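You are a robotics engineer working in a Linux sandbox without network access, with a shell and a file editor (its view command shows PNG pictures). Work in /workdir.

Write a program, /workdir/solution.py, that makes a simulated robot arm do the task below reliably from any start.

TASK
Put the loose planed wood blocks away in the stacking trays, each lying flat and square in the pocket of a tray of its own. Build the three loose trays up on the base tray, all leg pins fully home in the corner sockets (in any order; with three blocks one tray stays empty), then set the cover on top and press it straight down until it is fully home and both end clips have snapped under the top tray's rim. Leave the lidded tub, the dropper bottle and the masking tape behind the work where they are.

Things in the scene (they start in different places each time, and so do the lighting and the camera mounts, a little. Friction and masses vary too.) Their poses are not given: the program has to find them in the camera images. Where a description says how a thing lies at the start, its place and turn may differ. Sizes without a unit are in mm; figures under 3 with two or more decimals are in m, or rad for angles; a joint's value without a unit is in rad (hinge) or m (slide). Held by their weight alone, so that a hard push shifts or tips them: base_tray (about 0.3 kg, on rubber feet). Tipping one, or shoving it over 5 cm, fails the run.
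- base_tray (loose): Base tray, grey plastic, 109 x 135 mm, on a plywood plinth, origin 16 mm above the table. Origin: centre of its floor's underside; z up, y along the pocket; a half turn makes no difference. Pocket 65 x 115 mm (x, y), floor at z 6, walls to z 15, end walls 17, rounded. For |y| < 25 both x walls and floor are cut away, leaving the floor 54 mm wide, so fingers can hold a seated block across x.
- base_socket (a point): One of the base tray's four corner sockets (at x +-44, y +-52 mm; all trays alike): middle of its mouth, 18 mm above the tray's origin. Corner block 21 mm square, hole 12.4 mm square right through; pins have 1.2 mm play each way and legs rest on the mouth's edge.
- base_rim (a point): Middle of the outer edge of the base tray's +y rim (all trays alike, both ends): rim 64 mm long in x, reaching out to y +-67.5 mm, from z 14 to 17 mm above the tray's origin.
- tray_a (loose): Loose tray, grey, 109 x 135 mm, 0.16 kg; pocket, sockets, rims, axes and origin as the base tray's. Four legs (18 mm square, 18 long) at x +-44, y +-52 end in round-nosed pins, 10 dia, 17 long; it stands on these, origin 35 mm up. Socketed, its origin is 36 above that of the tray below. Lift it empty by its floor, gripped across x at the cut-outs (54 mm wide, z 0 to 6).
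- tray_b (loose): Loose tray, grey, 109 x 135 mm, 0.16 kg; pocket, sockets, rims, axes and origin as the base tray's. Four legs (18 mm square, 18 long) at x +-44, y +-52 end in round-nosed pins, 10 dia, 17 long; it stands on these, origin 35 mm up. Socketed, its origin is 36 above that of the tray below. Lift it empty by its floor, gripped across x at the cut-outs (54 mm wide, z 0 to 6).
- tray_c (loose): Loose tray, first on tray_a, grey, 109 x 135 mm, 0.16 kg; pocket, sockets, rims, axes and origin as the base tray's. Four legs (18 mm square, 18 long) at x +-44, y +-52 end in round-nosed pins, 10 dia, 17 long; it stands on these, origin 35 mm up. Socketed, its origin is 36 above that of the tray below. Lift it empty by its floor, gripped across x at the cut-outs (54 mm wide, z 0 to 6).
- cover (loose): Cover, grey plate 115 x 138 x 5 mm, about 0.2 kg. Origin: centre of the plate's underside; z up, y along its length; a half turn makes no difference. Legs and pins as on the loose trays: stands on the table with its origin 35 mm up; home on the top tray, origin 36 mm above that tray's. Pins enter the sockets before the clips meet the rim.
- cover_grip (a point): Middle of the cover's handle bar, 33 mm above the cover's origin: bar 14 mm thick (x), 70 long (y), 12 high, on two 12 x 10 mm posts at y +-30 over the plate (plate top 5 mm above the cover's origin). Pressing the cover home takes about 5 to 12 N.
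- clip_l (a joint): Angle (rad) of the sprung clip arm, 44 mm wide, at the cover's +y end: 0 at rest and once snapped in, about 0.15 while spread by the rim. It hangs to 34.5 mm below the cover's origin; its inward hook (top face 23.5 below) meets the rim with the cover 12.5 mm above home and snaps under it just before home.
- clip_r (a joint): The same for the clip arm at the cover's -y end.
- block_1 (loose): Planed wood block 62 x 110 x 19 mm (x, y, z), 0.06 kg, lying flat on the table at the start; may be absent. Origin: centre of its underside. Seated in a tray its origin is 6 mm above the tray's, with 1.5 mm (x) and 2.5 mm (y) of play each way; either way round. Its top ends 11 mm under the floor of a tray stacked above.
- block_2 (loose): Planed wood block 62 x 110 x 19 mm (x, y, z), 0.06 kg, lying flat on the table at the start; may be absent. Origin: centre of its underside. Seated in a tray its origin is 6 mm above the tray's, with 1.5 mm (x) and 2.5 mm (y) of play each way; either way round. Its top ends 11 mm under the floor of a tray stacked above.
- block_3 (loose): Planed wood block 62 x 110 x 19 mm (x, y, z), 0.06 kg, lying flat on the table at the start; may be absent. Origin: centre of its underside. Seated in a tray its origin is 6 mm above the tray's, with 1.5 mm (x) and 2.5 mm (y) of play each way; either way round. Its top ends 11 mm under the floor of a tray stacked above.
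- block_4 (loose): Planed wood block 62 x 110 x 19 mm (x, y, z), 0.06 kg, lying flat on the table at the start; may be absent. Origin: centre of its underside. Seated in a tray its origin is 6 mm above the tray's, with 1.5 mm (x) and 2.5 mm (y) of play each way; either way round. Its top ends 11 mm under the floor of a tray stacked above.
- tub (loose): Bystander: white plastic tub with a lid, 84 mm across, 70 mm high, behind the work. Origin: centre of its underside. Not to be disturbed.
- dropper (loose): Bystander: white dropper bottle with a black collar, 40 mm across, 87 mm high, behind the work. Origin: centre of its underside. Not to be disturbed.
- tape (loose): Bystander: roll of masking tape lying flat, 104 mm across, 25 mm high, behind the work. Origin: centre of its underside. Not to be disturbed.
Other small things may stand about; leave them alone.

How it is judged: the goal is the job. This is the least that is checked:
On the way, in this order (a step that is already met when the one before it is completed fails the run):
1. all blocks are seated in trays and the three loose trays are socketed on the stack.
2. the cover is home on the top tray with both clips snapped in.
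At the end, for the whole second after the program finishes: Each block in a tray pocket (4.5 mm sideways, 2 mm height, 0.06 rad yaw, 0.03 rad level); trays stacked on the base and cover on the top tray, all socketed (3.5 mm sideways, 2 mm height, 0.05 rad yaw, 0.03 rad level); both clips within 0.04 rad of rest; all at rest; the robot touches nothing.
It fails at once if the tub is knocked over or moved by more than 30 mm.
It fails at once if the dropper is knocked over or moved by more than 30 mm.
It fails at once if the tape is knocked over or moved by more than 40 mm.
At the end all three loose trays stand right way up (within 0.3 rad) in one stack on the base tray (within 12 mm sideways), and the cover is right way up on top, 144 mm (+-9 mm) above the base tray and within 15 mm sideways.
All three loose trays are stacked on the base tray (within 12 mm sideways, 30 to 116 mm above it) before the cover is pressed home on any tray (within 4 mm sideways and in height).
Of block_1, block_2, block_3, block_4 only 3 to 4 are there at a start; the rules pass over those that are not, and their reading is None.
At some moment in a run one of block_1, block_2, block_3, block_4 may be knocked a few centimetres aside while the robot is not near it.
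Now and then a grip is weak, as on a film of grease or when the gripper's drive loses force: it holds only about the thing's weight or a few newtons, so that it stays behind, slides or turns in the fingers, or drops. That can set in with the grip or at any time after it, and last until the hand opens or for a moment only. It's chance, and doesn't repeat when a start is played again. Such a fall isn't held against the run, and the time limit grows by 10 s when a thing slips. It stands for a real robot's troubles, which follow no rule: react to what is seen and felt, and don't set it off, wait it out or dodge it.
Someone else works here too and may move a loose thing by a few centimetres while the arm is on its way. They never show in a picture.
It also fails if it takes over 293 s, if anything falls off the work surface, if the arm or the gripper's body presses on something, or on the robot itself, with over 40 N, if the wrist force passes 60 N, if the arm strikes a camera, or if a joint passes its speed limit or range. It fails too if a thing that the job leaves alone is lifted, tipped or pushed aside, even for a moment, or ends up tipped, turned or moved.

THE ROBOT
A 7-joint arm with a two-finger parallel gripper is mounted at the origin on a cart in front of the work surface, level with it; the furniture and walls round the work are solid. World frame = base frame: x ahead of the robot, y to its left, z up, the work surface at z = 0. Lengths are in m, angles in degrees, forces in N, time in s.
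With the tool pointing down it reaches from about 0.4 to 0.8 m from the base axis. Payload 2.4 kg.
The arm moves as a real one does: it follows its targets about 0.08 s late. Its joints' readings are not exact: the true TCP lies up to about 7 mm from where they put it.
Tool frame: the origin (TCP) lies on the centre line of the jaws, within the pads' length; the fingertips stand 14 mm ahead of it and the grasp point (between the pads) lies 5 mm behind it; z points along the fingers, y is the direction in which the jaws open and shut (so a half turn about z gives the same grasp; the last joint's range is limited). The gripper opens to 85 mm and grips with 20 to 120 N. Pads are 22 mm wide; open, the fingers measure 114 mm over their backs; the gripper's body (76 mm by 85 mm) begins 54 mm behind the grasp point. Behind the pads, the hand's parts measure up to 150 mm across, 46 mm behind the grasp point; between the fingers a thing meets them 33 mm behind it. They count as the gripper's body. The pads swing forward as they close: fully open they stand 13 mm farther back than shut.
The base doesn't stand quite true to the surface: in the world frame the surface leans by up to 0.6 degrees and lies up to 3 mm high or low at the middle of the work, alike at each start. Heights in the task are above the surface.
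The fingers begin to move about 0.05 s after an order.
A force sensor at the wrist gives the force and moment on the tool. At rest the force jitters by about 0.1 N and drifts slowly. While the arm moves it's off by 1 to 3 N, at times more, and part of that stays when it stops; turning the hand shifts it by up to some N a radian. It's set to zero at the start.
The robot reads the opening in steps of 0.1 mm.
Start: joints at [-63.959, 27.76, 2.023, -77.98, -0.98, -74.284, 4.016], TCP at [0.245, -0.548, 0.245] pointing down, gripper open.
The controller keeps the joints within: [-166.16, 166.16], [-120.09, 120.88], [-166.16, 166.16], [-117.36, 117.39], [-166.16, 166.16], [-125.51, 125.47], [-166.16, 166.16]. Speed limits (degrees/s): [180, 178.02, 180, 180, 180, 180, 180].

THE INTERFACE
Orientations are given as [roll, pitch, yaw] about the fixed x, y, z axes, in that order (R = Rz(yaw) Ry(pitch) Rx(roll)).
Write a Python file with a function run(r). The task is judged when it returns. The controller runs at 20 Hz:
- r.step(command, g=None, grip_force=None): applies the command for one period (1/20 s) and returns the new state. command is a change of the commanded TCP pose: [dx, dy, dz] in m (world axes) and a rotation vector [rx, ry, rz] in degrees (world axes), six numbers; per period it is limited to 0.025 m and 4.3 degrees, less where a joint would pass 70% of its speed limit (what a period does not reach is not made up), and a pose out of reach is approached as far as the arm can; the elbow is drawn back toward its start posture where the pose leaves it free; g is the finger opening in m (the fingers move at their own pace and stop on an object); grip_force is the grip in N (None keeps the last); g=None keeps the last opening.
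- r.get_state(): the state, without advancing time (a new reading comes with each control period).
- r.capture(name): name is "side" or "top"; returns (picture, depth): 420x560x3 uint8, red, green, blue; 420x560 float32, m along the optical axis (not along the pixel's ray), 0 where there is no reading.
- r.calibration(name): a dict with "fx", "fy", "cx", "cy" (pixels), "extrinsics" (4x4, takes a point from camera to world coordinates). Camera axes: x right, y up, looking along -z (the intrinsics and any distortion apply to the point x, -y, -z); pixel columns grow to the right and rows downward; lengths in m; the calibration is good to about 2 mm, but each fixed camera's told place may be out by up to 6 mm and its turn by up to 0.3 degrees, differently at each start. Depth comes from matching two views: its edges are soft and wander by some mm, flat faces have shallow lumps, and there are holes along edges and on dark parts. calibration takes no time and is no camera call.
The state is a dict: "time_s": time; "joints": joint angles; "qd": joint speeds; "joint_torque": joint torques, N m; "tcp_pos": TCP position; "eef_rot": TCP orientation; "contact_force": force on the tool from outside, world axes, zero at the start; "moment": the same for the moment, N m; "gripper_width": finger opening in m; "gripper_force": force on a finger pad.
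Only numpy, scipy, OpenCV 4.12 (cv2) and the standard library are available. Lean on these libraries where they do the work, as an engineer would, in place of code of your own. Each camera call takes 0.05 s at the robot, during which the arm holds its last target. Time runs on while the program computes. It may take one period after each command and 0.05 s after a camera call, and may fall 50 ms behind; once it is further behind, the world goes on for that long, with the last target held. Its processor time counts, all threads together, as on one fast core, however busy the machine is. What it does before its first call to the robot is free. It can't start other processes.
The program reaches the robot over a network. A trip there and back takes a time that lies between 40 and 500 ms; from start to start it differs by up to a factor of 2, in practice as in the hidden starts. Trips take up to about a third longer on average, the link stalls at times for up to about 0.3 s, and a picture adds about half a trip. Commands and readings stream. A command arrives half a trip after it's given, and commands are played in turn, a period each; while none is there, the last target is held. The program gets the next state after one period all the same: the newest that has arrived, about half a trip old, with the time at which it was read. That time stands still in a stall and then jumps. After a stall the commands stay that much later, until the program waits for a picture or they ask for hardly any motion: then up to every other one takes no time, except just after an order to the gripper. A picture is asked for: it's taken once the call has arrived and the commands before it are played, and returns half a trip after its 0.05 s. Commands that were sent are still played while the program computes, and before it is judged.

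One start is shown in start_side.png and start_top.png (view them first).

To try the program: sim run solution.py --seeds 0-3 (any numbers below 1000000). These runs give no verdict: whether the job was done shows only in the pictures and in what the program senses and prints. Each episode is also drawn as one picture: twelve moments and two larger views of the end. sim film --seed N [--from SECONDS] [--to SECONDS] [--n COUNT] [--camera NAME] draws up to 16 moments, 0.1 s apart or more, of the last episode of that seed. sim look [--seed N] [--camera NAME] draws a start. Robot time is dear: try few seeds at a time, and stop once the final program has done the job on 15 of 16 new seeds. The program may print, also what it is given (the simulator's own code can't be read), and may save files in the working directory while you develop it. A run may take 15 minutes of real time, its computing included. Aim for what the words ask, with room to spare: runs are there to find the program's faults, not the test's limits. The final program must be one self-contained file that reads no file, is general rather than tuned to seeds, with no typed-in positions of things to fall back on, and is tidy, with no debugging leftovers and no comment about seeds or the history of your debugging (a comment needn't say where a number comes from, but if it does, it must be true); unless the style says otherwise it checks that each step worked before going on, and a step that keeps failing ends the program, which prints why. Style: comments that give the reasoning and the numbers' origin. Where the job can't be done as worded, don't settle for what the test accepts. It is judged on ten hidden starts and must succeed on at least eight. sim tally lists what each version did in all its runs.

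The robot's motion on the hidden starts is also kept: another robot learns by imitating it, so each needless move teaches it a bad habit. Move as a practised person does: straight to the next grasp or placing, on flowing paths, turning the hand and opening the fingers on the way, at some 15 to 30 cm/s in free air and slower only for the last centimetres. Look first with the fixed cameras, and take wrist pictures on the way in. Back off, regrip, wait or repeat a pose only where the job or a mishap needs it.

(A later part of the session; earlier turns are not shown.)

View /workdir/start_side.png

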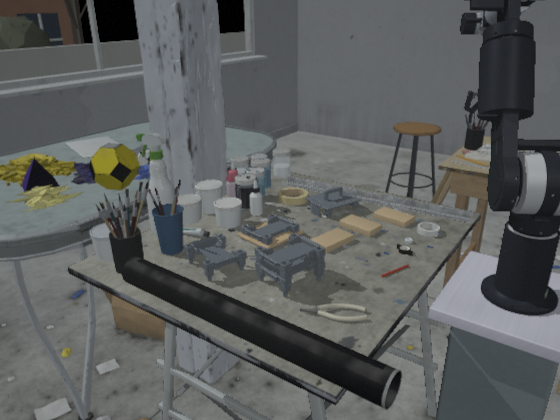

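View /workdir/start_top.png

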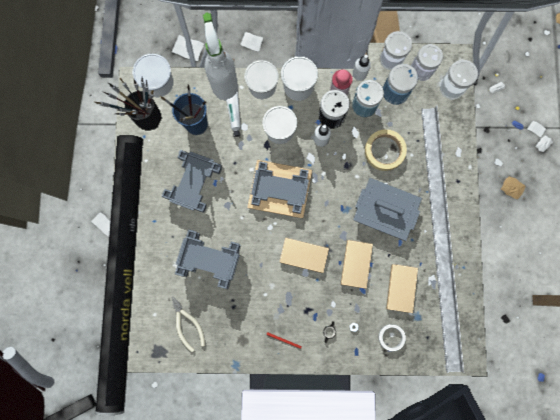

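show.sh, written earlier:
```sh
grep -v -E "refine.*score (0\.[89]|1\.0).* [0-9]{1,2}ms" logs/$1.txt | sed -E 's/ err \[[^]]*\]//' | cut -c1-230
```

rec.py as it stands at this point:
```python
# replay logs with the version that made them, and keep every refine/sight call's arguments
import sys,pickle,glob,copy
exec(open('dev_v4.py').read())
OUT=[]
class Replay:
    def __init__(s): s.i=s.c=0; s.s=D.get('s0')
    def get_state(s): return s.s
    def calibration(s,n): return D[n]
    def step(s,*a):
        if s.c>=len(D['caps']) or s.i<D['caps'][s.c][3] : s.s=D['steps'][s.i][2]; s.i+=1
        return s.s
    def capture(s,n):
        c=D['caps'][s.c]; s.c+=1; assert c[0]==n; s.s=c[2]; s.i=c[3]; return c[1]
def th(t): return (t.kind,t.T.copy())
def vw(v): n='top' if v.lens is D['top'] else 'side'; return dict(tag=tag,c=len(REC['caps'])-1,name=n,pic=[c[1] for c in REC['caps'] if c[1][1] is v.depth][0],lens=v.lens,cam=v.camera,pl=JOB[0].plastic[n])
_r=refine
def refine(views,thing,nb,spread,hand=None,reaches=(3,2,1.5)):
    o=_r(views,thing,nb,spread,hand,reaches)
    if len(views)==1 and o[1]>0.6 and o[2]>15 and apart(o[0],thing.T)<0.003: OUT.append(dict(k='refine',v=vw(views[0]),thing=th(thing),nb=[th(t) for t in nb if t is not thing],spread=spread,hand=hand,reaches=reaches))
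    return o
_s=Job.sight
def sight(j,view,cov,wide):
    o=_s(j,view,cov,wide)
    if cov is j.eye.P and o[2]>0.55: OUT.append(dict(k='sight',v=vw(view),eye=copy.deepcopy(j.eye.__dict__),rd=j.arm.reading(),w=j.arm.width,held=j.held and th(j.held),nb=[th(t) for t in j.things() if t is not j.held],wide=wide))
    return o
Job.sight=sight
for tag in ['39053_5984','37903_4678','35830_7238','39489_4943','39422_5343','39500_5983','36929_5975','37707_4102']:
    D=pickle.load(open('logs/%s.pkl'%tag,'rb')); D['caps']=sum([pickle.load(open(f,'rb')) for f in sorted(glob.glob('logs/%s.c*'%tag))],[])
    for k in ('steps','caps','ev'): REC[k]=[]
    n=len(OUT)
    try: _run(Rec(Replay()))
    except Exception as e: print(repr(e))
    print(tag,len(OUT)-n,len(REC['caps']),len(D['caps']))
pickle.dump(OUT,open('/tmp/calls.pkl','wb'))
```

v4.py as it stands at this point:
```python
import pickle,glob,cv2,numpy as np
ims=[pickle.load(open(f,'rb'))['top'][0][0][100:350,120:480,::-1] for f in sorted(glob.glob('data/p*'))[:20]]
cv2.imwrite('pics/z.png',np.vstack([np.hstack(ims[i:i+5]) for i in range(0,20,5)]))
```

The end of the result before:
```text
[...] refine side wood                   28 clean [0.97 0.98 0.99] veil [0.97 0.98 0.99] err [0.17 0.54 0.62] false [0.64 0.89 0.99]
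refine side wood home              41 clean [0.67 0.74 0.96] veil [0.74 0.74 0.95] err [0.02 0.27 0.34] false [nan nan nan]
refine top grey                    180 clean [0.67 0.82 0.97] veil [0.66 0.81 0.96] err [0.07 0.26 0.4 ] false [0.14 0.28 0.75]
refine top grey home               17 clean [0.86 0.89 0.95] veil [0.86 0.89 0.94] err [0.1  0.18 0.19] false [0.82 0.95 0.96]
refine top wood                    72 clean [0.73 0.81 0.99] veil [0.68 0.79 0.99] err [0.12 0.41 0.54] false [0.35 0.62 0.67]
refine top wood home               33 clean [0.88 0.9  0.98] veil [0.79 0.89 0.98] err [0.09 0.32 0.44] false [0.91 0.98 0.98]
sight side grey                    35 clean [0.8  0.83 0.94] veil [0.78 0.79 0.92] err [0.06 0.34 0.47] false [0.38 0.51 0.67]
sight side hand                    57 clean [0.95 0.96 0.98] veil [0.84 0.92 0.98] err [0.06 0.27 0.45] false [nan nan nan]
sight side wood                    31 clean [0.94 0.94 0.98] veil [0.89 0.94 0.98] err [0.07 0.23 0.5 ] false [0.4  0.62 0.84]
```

```bash
cd /workdir && sh show.sh 35830_7238 | cut -c1-170; echo =====;  sh show.sh 39489_4943 | grep -v sight| cut -c1-170; cat st.py; python3 st.py 35830_7238
```

View /workdir/pics/film_80_121.png

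View /workdir/pics/film_80_116.png

```text
  0.43 #0 c1 start lean [ 0.    0.    0.41 -8.15  5.27  0.  ] {'top': np.float32(0.17049848), 'side': np.float32(0.15982199)} 8
  0.43 #0 c1 FETCH block [423.61 -31.16   0.  ] 119 room [54.14 85.  ]
  3.74 #58 c2   sight 0.96 [(32, 3), (57, 0)] dhand [-5.01 -4.03 -0.69] doubt 4.5  23ms
  6.31 #104 c3    refine top block d [ 0.93 -0.81  0.    0.    0.    9.83] score 0.42 n 79  7ms
  6.31 #104 c3 NOTE a block has moved by 15 mm
  6.90 #110 c4   sight 0.99 [(33, 0), (54, 0), (76, 0)] dhand [ 1.82 -3.58 -1.42] doubt 4.3 dload [ 1.82 -3.56  0.17  6.12 -1.69 -7.22] inhand [ 0.02  0.01 -1.8   2.38  4
  6.90 #110 c4   sight 0.99 [(33, 1), (54, 0), (77, 0)] dhand [ 0.44 -0.59 -0.15] doubt 4.3 dload [  0.49  -0.56   1.92  19.83 -10.76  -1.41] inhand [ 0.06 -0.   -2.28 12
  6.90 #110 c4 DELIVER w 61.4 f 30.6
  8.78 #142 c5   sight 0.98 [(31, 0), (56, 0), (54, 0)] dhand [-0.2  -0.47 -0.23] doubt 1.4 dload [-0.26 -0.2  -0.45 -2.36  1.1  -0.96] inhand [ 0.33 -0.03 -1.59  3.06  5
  8.78 #142 c5   sight 0.98 [(31, 0), (56, 0), (55, 0)] dhand [ 0.08 -0.42 -0.26] doubt 1.4 dload [ 0.11 -1.39 -0.98 -7.28  6.68 -1.19] inhand [-0.93  0.   -1.07  8.74 -0
 10.83 #183 c5   FEEL h 0.03 aside [-0.07 -0.02] w [-3.47  0.28 10.7 ] maxlat 4.3 n 41
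 11.03 #187 c5 FETCH tray [ 644.88 -185.53   71.  ] 175 room [155.56  77.  ]
 12.88 #218 c6   sight 0.99 [(31, 0), (52, 0)] dhand [-0.36 -0.24  0.69] doubt 1.0  23ms
 14.18 #239 c7    refine top base d [ 0.16 -0.1   0.    0.    0.    0.99] score 0.78 n 174  11ms
 14.53 #246 c7 DELIVER w 52.7 f 41.0
 16.49 #278 c8   sight 0.95 [(33, 1), (56, 0), (75, 3)] dhand [ 0.73 -0.09  0.14] doubt 1.0 dload [ 0.74  0.42  0.12  2.36 -3.06 -0.09] inhand [ 0.67  0.04  0.05 -2.97  4
 16.49 #278 c8   sight 0.96 [(33, 0), (56, 0), (75, 2)] dhand [ 0.42 -0.    0.17] doubt 1.0 dload [ 0.37  1.05  0.16  7.48 -9.31  1.19] inhand [  1.22   0.01   0.04 -10.4
 18.99 #328 c8   FEEL h -0.17 aside [-0.06  0.05] w [-1.41  0.37  3.71] maxlat 1.3 n 50
 19.44 #332 c9 FETCH block [ 411.21 -196.49    0.  ] 33 room [29.58 85.  ]
 21.69 #371 c10   sight 0.99 [(32, 0), (53, 0)] dhand [-0.32  0.07 -0.38] doubt 1.0  20ms
 23.07 #394 c11 DELIVER w 61.3 f 33.4
 25.24 #432 c12   sight 0.97 [(33, 0), (55, 0), (33, 0)] dhand [ 0.32 -0.16  0.51] doubt 1.0 dload [ 0.35  0.48  0.95  0.59 -0.58  1.09] inhand [ 0.24  0.05 -0.21 -0.13 -
 25.24 #432 c12   sight 0.97 [(33, 0), (55, 0), (33, 0)] dhand [ 0.08 -0.04  0.43] doubt 1.0 dload [ 0.    1.48  1.58  0.5  -3.25  0.9 ] inhand [ 1.14  0.01 -0.91 -3.15 -
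 27.15 #470 c12   FEEL h 0.84 aside [0. 0.] w [-0.98  0.37  5.05] maxlat 2.0 n 38
 27.34 #474 c12 FETCH tray [ 644.74 -185.6    35.  ] 175 room [138.45  77.  ]
 29.18 #505 c13   sight 0.97 [(27, 1), (51, 0)] dhand [-0.26 -0.18  0.02] doubt 0.9  23ms
 30.46 #525 c14    refine top block d [0.19 0.08 0.   0.   0.   6.84] score 0.79 n 37  8ms
 30.46 #525 c14    refine top block d [0.19 0.09 0.   0.   0.   6.95] score 0.79 n 37  15ms
 30.75 #531 c14 DELIVER w 52.8 f 39.1
 32.63 #564 c15   sight 0.97 [(34, 1), (56, 0), (93, 2)] dhand [ 0.15 -0.23 -0.31] doubt 1.0 dload [ 0.16  0.21  0.22 -1.64  0.27  0.23] inhand [ 0.68  0.04 -0.58  0.07  
 32.63 #564 c15   sight 0.96 [(34, 1), (56, 0), (93, 3)] dhand [-0.09 -0.07 -0.35] doubt 1.0 dload [-0.15  1.08  0.92 -4.81 -2.58  0.15] inhand [ 1.39 -0.   -1.33 -2.66 -
 35.07 #612 c15   FEEL h 1.01 aside [-0.  0.] w [-1.41  0.44  6.43] maxlat 2.1 n 48
 35.27 #616 c15 FETCH block [ 538.72 -150.26    0.  ] 49 room [10.18 82.36]
 37.37 #653 c16   sight 0.99 [(32, 0), (52, 0)] dhand [-0.03 -0.12  0.24] doubt 0.9  16ms
 38.77 #676 c17 DELIVER w 61.2 f 33.3
 40.93 #714 c18   sight 0.98 [(33, 1), (58, 0), (49, 0)] dhand [ 0.18 -0.2   0.36] doubt 0.9 dload [ 0.23  0.13  0.42  3.05 -1.88 -0.53] inhand [ 0.1   0.05  0.43 -0.97  
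 40.93 #714 c18   sight 0.98 [(34, 1), (58, 0), (49, 0)] dhand [-0.03 -0.24  0.32] doubt 0.9 dload [-0.08  1.2   0.84 10.97 -4.08  0.33] inhand [ 1.22  0.01 -0.04 -4.24 1
 42.95 #754 c18   FEEL h 0.53 aside [0. 0.] w [-1.31  0.18  5.27] maxlat 2.1 n 40
 43.15 #758 c18 FETCH tray [638.23 177.5   35.  ] 35 room [95.08 77.  ]
 45.10 #792 c19   sight 0.99 [(36, 0), (59, 0)] dhand [ 0.04 -0.15  0.22] doubt 0.9  23ms
 46.71 #819 c20 DELIVER w 52.7 f 41.4
 47.38 #833 c20 NOTE the tray slipped out of the fingers
 47.38 #833 c20 RECOVER
 47.88 #837 c21 recovered [637.77 177.65  35.  ] tilt 0.00 False
 47.88 #837 c21 FETCH tray [637.77 177.65  35.  ] 35 room [95.39 77.  ]
 48.98 #854 c22   sight 0.98 [(34, 1), (59, 0)] dhand [-0.02 -0.    0.03] doubt 0.9  15ms
 50.80 #880 c24   sight 0.99 [(34, 0), (58, 0), (140, 1)] dhand [ 0.25 -0.04  0.04] doubt 0.9 dload [ 0.1   0.27 -0.23 -0.08  2.97  0.13] inhand [ 0.33  0.06  0.34  2.43 
 50.80 #880 c24   sight 0.99 [(34, 0), (58, 0), (141, 1)] dhand [0.23 0.   0.05] doubt 0.9 dload [-0.33  0.89 -0.34  2.24  8.97  0.01] inhand [ 1.04  0.05  0.47  6.23  7.
 50.80 #880 c24 DELIVER w 52.8 f 40.7
 52.85 #916 c25   sight 0.94 [(34, 0), (57, 0), (78, 4)] dhand [-0.61  0.08  0.17] doubt 0.9 dload [-0.6  -0.78  0.21  1.51 -0.24 -0.32] inhand [-0.53  0.03  0.29  2.45  
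 52.85 #916 c25   sight 0.94 [(34, 0), (57, 0), (83, 4)] dhand [-0.43  0.01 -0.16] doubt 0.9 dload [-0.38 -1.37  0.39  6.11  2.39 -0.15] inhand [-1.05  0.04 -0.21  4.74  
 55.28 #965 c25   FEEL h 0.97 aside [-0.  0.] w [-2.32  0.32  8.45] maxlat 2.7 n 49
 55.50 #969 c25 FETCH block [464.79 149.96   0.  ] 128 room [-13.29  68.  ]
 57.88 #1010 c26   sight 0.97 [(40, 2), (57, 0)] dhand [-0.07  0.13 -0.03] doubt 0.8  23ms
 57.88 #1010 c26 NOTE the block has no room for the fingers; sliding it clear
 62.83 #1104 c27   sight 0.99 [(37, 0), (55, 0)] dhand [ 0.01 -0.14  0.07] doubt 0.8  15ms
 62.83 #1104 c27 NOTE a block has moved by 15 mm
 63.71 #1116 c28   sight 0.97 [(38, 2), (56, 0)] dhand [0.02 0.07 0.16] doubt 0.9  15ms
 65.15 #1140 c29 DELIVER w 61.3 f 33.3
 67.38 #1179 c30   sight 0.94 [(35, 0), (58, 0), (45, 2)] dhand [-0.11 -0.1  -0.12] doubt 0.9 dload [-0.12  0.05 -0.21  1.63  1.01 -1.61] inhand [-0.1   0.    0.27  0.66 
 67.38 #1179 c30   sight 0.94 [(35, 0), (58, 0), (45, 2)] dhand [-0.08 -0.2  -0.06] doubt 0.9 dload [-0.1   0.05 -0.32  8.14  9.7  -0.96] inhand [-0.   -0.    0.45  9.49 
 69.49 #1221 c30   FEEL h 0.32 aside [-0.  0.] w [-1.43  0.4   5.82] maxlat 1.9 n 42
 69.70 #1225 c30 FETCH cover [438.55 264.58  35.  ] 117 room [145.89  37.  ]
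 72.33 #1268 c31   sight 0.99 [(46, 0), (69, 0)] dhand [-0.04 -0.    0.14] doubt 0.8  16ms
 74.01 #1296 c32 DELIVER w 13.1 f 52.0
 76.51 #1341 c33   sight 0.91 [(33, 1), (60, 0), (60, 5)] dhand [-0.09 -0.4  -0.39] doubt 0.9 dload [-0.06 -0.34  0.02  0.8  -0.81 -0.79] inhand [ 0.15  0.03 -0.43 -0.81 
 76.51 #1341 c33   sight 0.94 [(33, 1), (60, 0), (62, 3)] dhand [-0.22 -0.36 -0.43] doubt 0.9 dload [-0.26  0.44  0.57  4.84  3.99 -0.43] inhand [ 0.9  -0.   -1.02  3.88 
 79.52 #1401 c33   FEEL h 0.27 aside [-1.25  0.22] w [-5.82  1.47 25.35] maxlat 6.7 n 60
=====
  0.48 #0 c1 start lean [ 0.    0.   -0.85 -8.14  6.25  0.  ] {'top': np.float32(0.14944687), 'side': np.float32(0.14574131)} 8
  0.48 #0 c1 FETCH block [463.04  -3.65   0.  ] 108 room [23.48 85.  ]
  7.08 #109 c4 DELIVER w 61.2 f 33.2
 11.06 #184 c5   FEEL h 0.72 aside [0. 0.] w [-0.88  0.65  7.88] maxlat 4.9 n 38
 11.23 #188 c5 FETCH tray [ 599.93 -203.02   71.  ] 127 room [256.59  77.  ]
 14.56 #244 c7    refine top base d [ 0.12  0.01  0.    0.    0.   -0.07] score 0.62 n 179  7ms
 14.56 #244 c7    refine top base d [ 0.12  0.02  0.    0.    0.   -0.06] score 0.63 n 178  24ms
 14.98 #251 c7 DELIVER w 52.9 f 36.2
 19.84 #343 c8   FEEL h 0.53 aside [-0.04  0.  ] w [-1.6   0.08  5.12] maxlat 2.3 n 55
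 20.06 #347 c8 FETCH block [ 441.6  -121.26    0.  ] 90 room [27.3 85. ]
 23.72 #408 c10 DELIVER w 61.2 f 33.0
 27.71 #483 c11   FEEL h 0.81 aside [0. 0.] w [-1.98  0.33  6.66] maxlat 3.0 n 39
 27.91 #487 c11 FETCH tray [ 598.75 -201.63   35.  ] 127 room [254.77  77.  ]
 31.35 #542 c13    refine top tray d [ 0.46  0.23  0.    0.    0.   -3.74] score 0.61 n 93  12ms
 31.35 #542 c13    refine top tray d [ 0.45  0.27  0.    0.    0.   -3.08] score 0.60 n 94  27ms
 31.75 #548 c13 DELIVER w 52.8 f 39.0
 37.00 #647 c14   FEEL h 0.52 aside [0. 0.] w [-0.37  0.9   6.16] maxlat 0.6 n 62
 37.21 #651 c14 FETCH block [ 439.55 -236.8     0.  ] 89 room [240.36  85.  ]
 41.26 #718 c16 DELIVER w 61.2 f 32.7
 46.07 #809 c17   FEEL h 0.70 aside [-0.04  0.01] w [-2.12  0.21  7.43] maxlat 3.4 n 50
 46.25 #813 c17 FETCH tray [640.15 244.92  35.  ] 114 room [143.58  77.  ]
 50.02 #876 c19    refine top tray d [ 0.48  0.14  0.    0.    0.   -0.75] score 0.78 n 97  15ms
 50.33 #882 c19 DELIVER w 53.1 f 28.4
 52.67 #923 c20    refine side block d [ 0.11  0.2  -0.27  0.    0.    1.3 ] score 0.77 n 12  8ms
 54.76 #965 c20   FEEL h 1.33 aside [0. 0.] w [-1.78 -0.17  5.05] maxlat 1.7 n 42
 54.97 #969 c20 FETCH block [412.11 142.57   0.  ] 77 room [ 2.36 68.  ]
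 61.29 #1085 c22 DELIVER w 61.3 f 31.6
 65.45 #1163 c23   FEEL h 0.49 aside [-0.04  0.02] w [-1.45  0.41  5.41] maxlat 2.9 n 38
 65.64 #1167 c23 FETCH cover [443.47 297.8   35.  ] 130 room [129.24  37.  ]
 69.41 #1232 c25    refine top tray d [-0.77  0.45  0.    0.    0.   -8.98] score 0.79 n 126  20ms
 69.76 #1239 c25 DELIVER w 13.0 f 59.7
 72.27 #1284 c26    refine side block d [ 0.21  0.16  0.    0.    0.   -1.11] score 0.50 n 1  12ms
 75.81 #1355 c26   FEEL h -0.12 aside [-1.14  0.44] w [-5.64  1.82 27.04] maxlat 6.2 n 71
import pickle,sys,numpy as np
np.set_printoptions(precision=2,suppress=True,linewidth=200)
steps=pickle.load(open('logs/%s.pkl'%sys.argv[1],'rb'))['steps']
F=np.array([s['contact_force'] for _,_,s in steps]); T=np.array([s['time_s'] for _,_,s in steps]); n=np.linalg.norm(F,axis=1)
print([(T[i].round(1).item(),n[i].round().item()) for i in range(5,len(n)-1) if n[i]>8 and n[i]>=max(n[i-5:i+5])])
for r in sys.argv[2:]:
  for c,g,s in steps[slice(*map(int,r.split(':')))]: print('%.2f'%s['time_s'],c[:3]*1e3,g and round(g,4),s['tcp_pos']*1e3,s['contact_force'],s['moment'],'%.1f %.1f'%(s['gripper_width']*1e3,s['gripper_force']))
  print()
[(6.7, 20.0), (11.0, 18.0), (23.1, 13.0), (27.3, 13.0), (35.2, 12.0), (43.1, 15.0), (55.5, 18.0), (59.8, 15.0), (60.5, 15.0), (62.2, 13.0), (65.2, 10.0), (69.6, 12.0), (78.4, 13.0), (78.4, 13.0), (79.6, 32.0)]
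```

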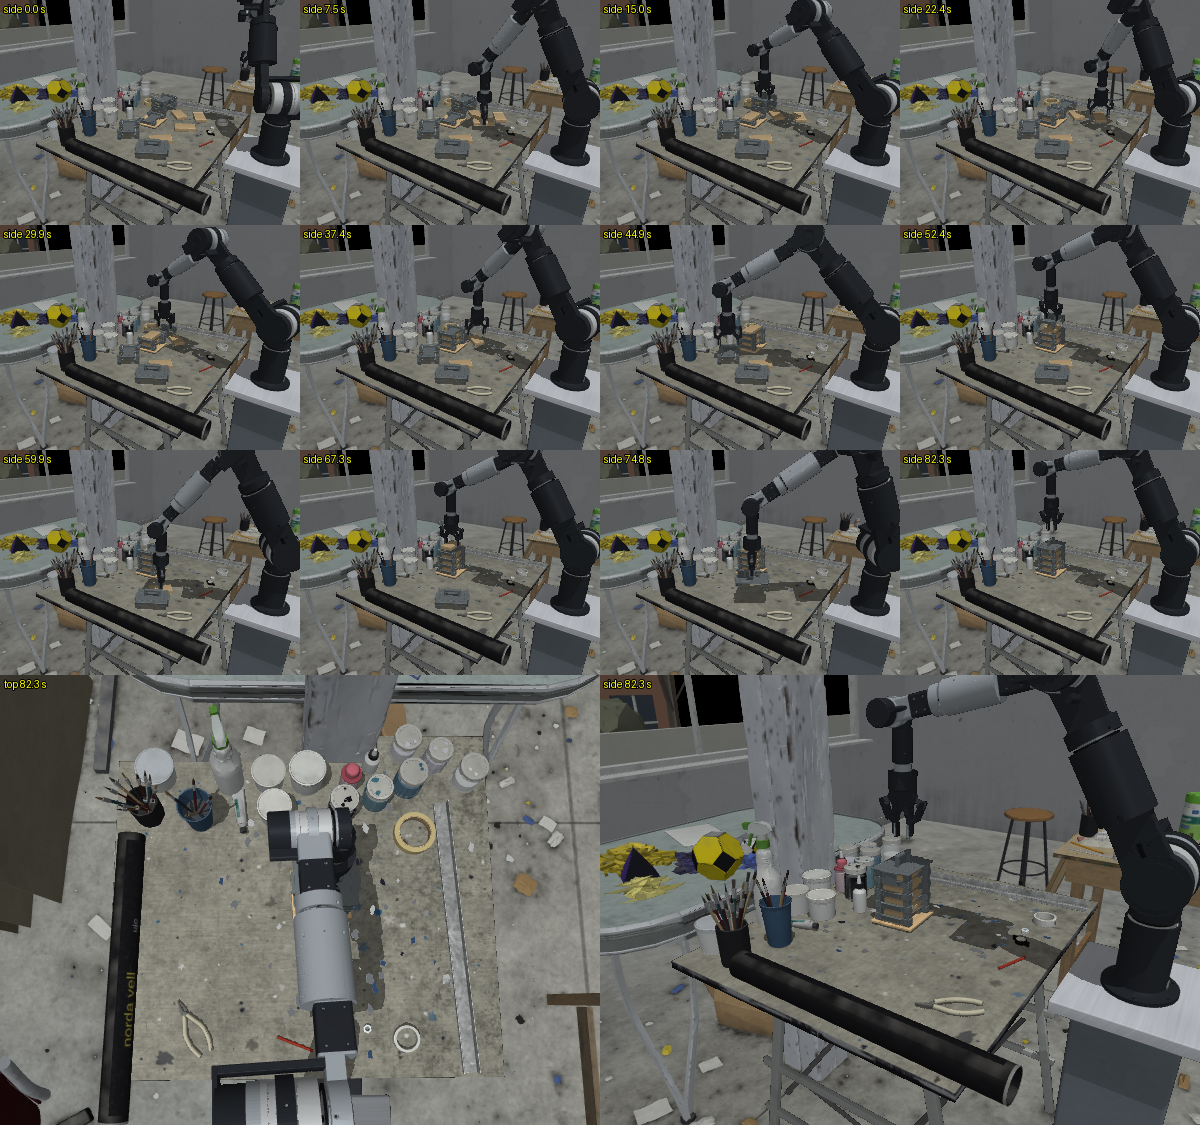

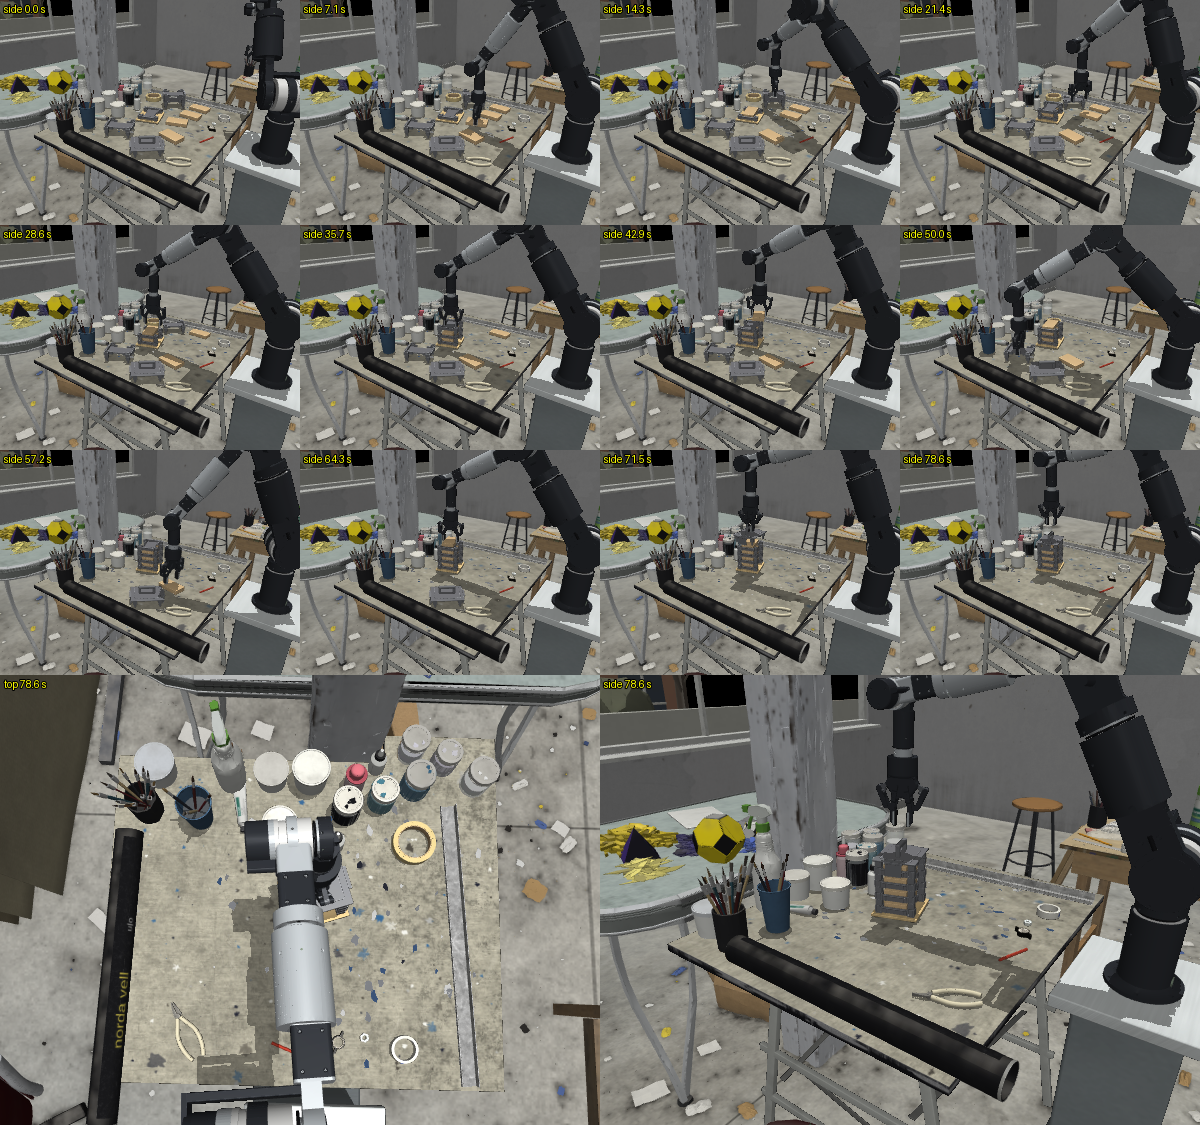

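```bash
cd /workdir && cat > t23.py <<'E'
import sys,pickle
exec(open('dev.py').read())
C=pickle.load(open('/tmp/calls.pkl','rb')); tiles=[]
for c in C:
    if c['k']!='refine' or len(tiles)>=9: continue
    v=View(*c['v']['pic'],c['v']['lens'],c['v']['cam'],c['v']['pl']); t=Thing(*c['thing'])
    T,s,n=_refine([v],t,[Thing(*q) for q in c['nb']],c['spread'],c['hand'],c['reaches'])
    if s<0.8 and n>30:
        print(c['v']['tag'],c['v']['c'],t.kind,s,n); o=LAST[0][0]; uv,off,f=o.last; K=7
        im=cv2.resize(v.rgb[...,::-1].astype(np.uint8),None,fx=K,fy=K,interpolation=cv2.INTER_CUBIC); hid=o.hidden(uv,v.project(apply(T,o.points))[1])
        for p,e,g,h in zip(uv,off,f,hid): cv2.circle(im,tuple(((p+.5)*K-.5).round().astype(int)),2,(0,255,0) if g and abs(e)<.9 else (0,0,255) if g else (255,0,255) if h else (255,0,0),-1)
        u=(uv.mean(0)*K).astype(int); tiles.append(im[u[1]-260:u[1]+260,u[0]-310:u[0]+310])
while len(tiles)%3: tiles.append(tiles[0]*0)
cv2.imwrite('pics/z.png',np.vstack([np.hstack(tiles[i:i+3]) for i in range(0,len(tiles),3)]))
E
python3 t23.py
```

View /workdir/pics/z.png

```text
39053_5984 16 block 0.7333333333333333 44
39053_5984 16 block 0.7333333333333333 44
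37903_4678 7 base 0.797752808988764 177
35830_7238 14 tray 0.7954545454545454 87
35830_7238 14 block 0.7894736842105263 37
35830_7238 14 block 0.7894736842105263 37
39489_4943 7 base 0.7752808988764045 177
39489_4943 7 base 0.7727272727272727 175
39489_4943 13 tray 0.6736842105263158 94
```

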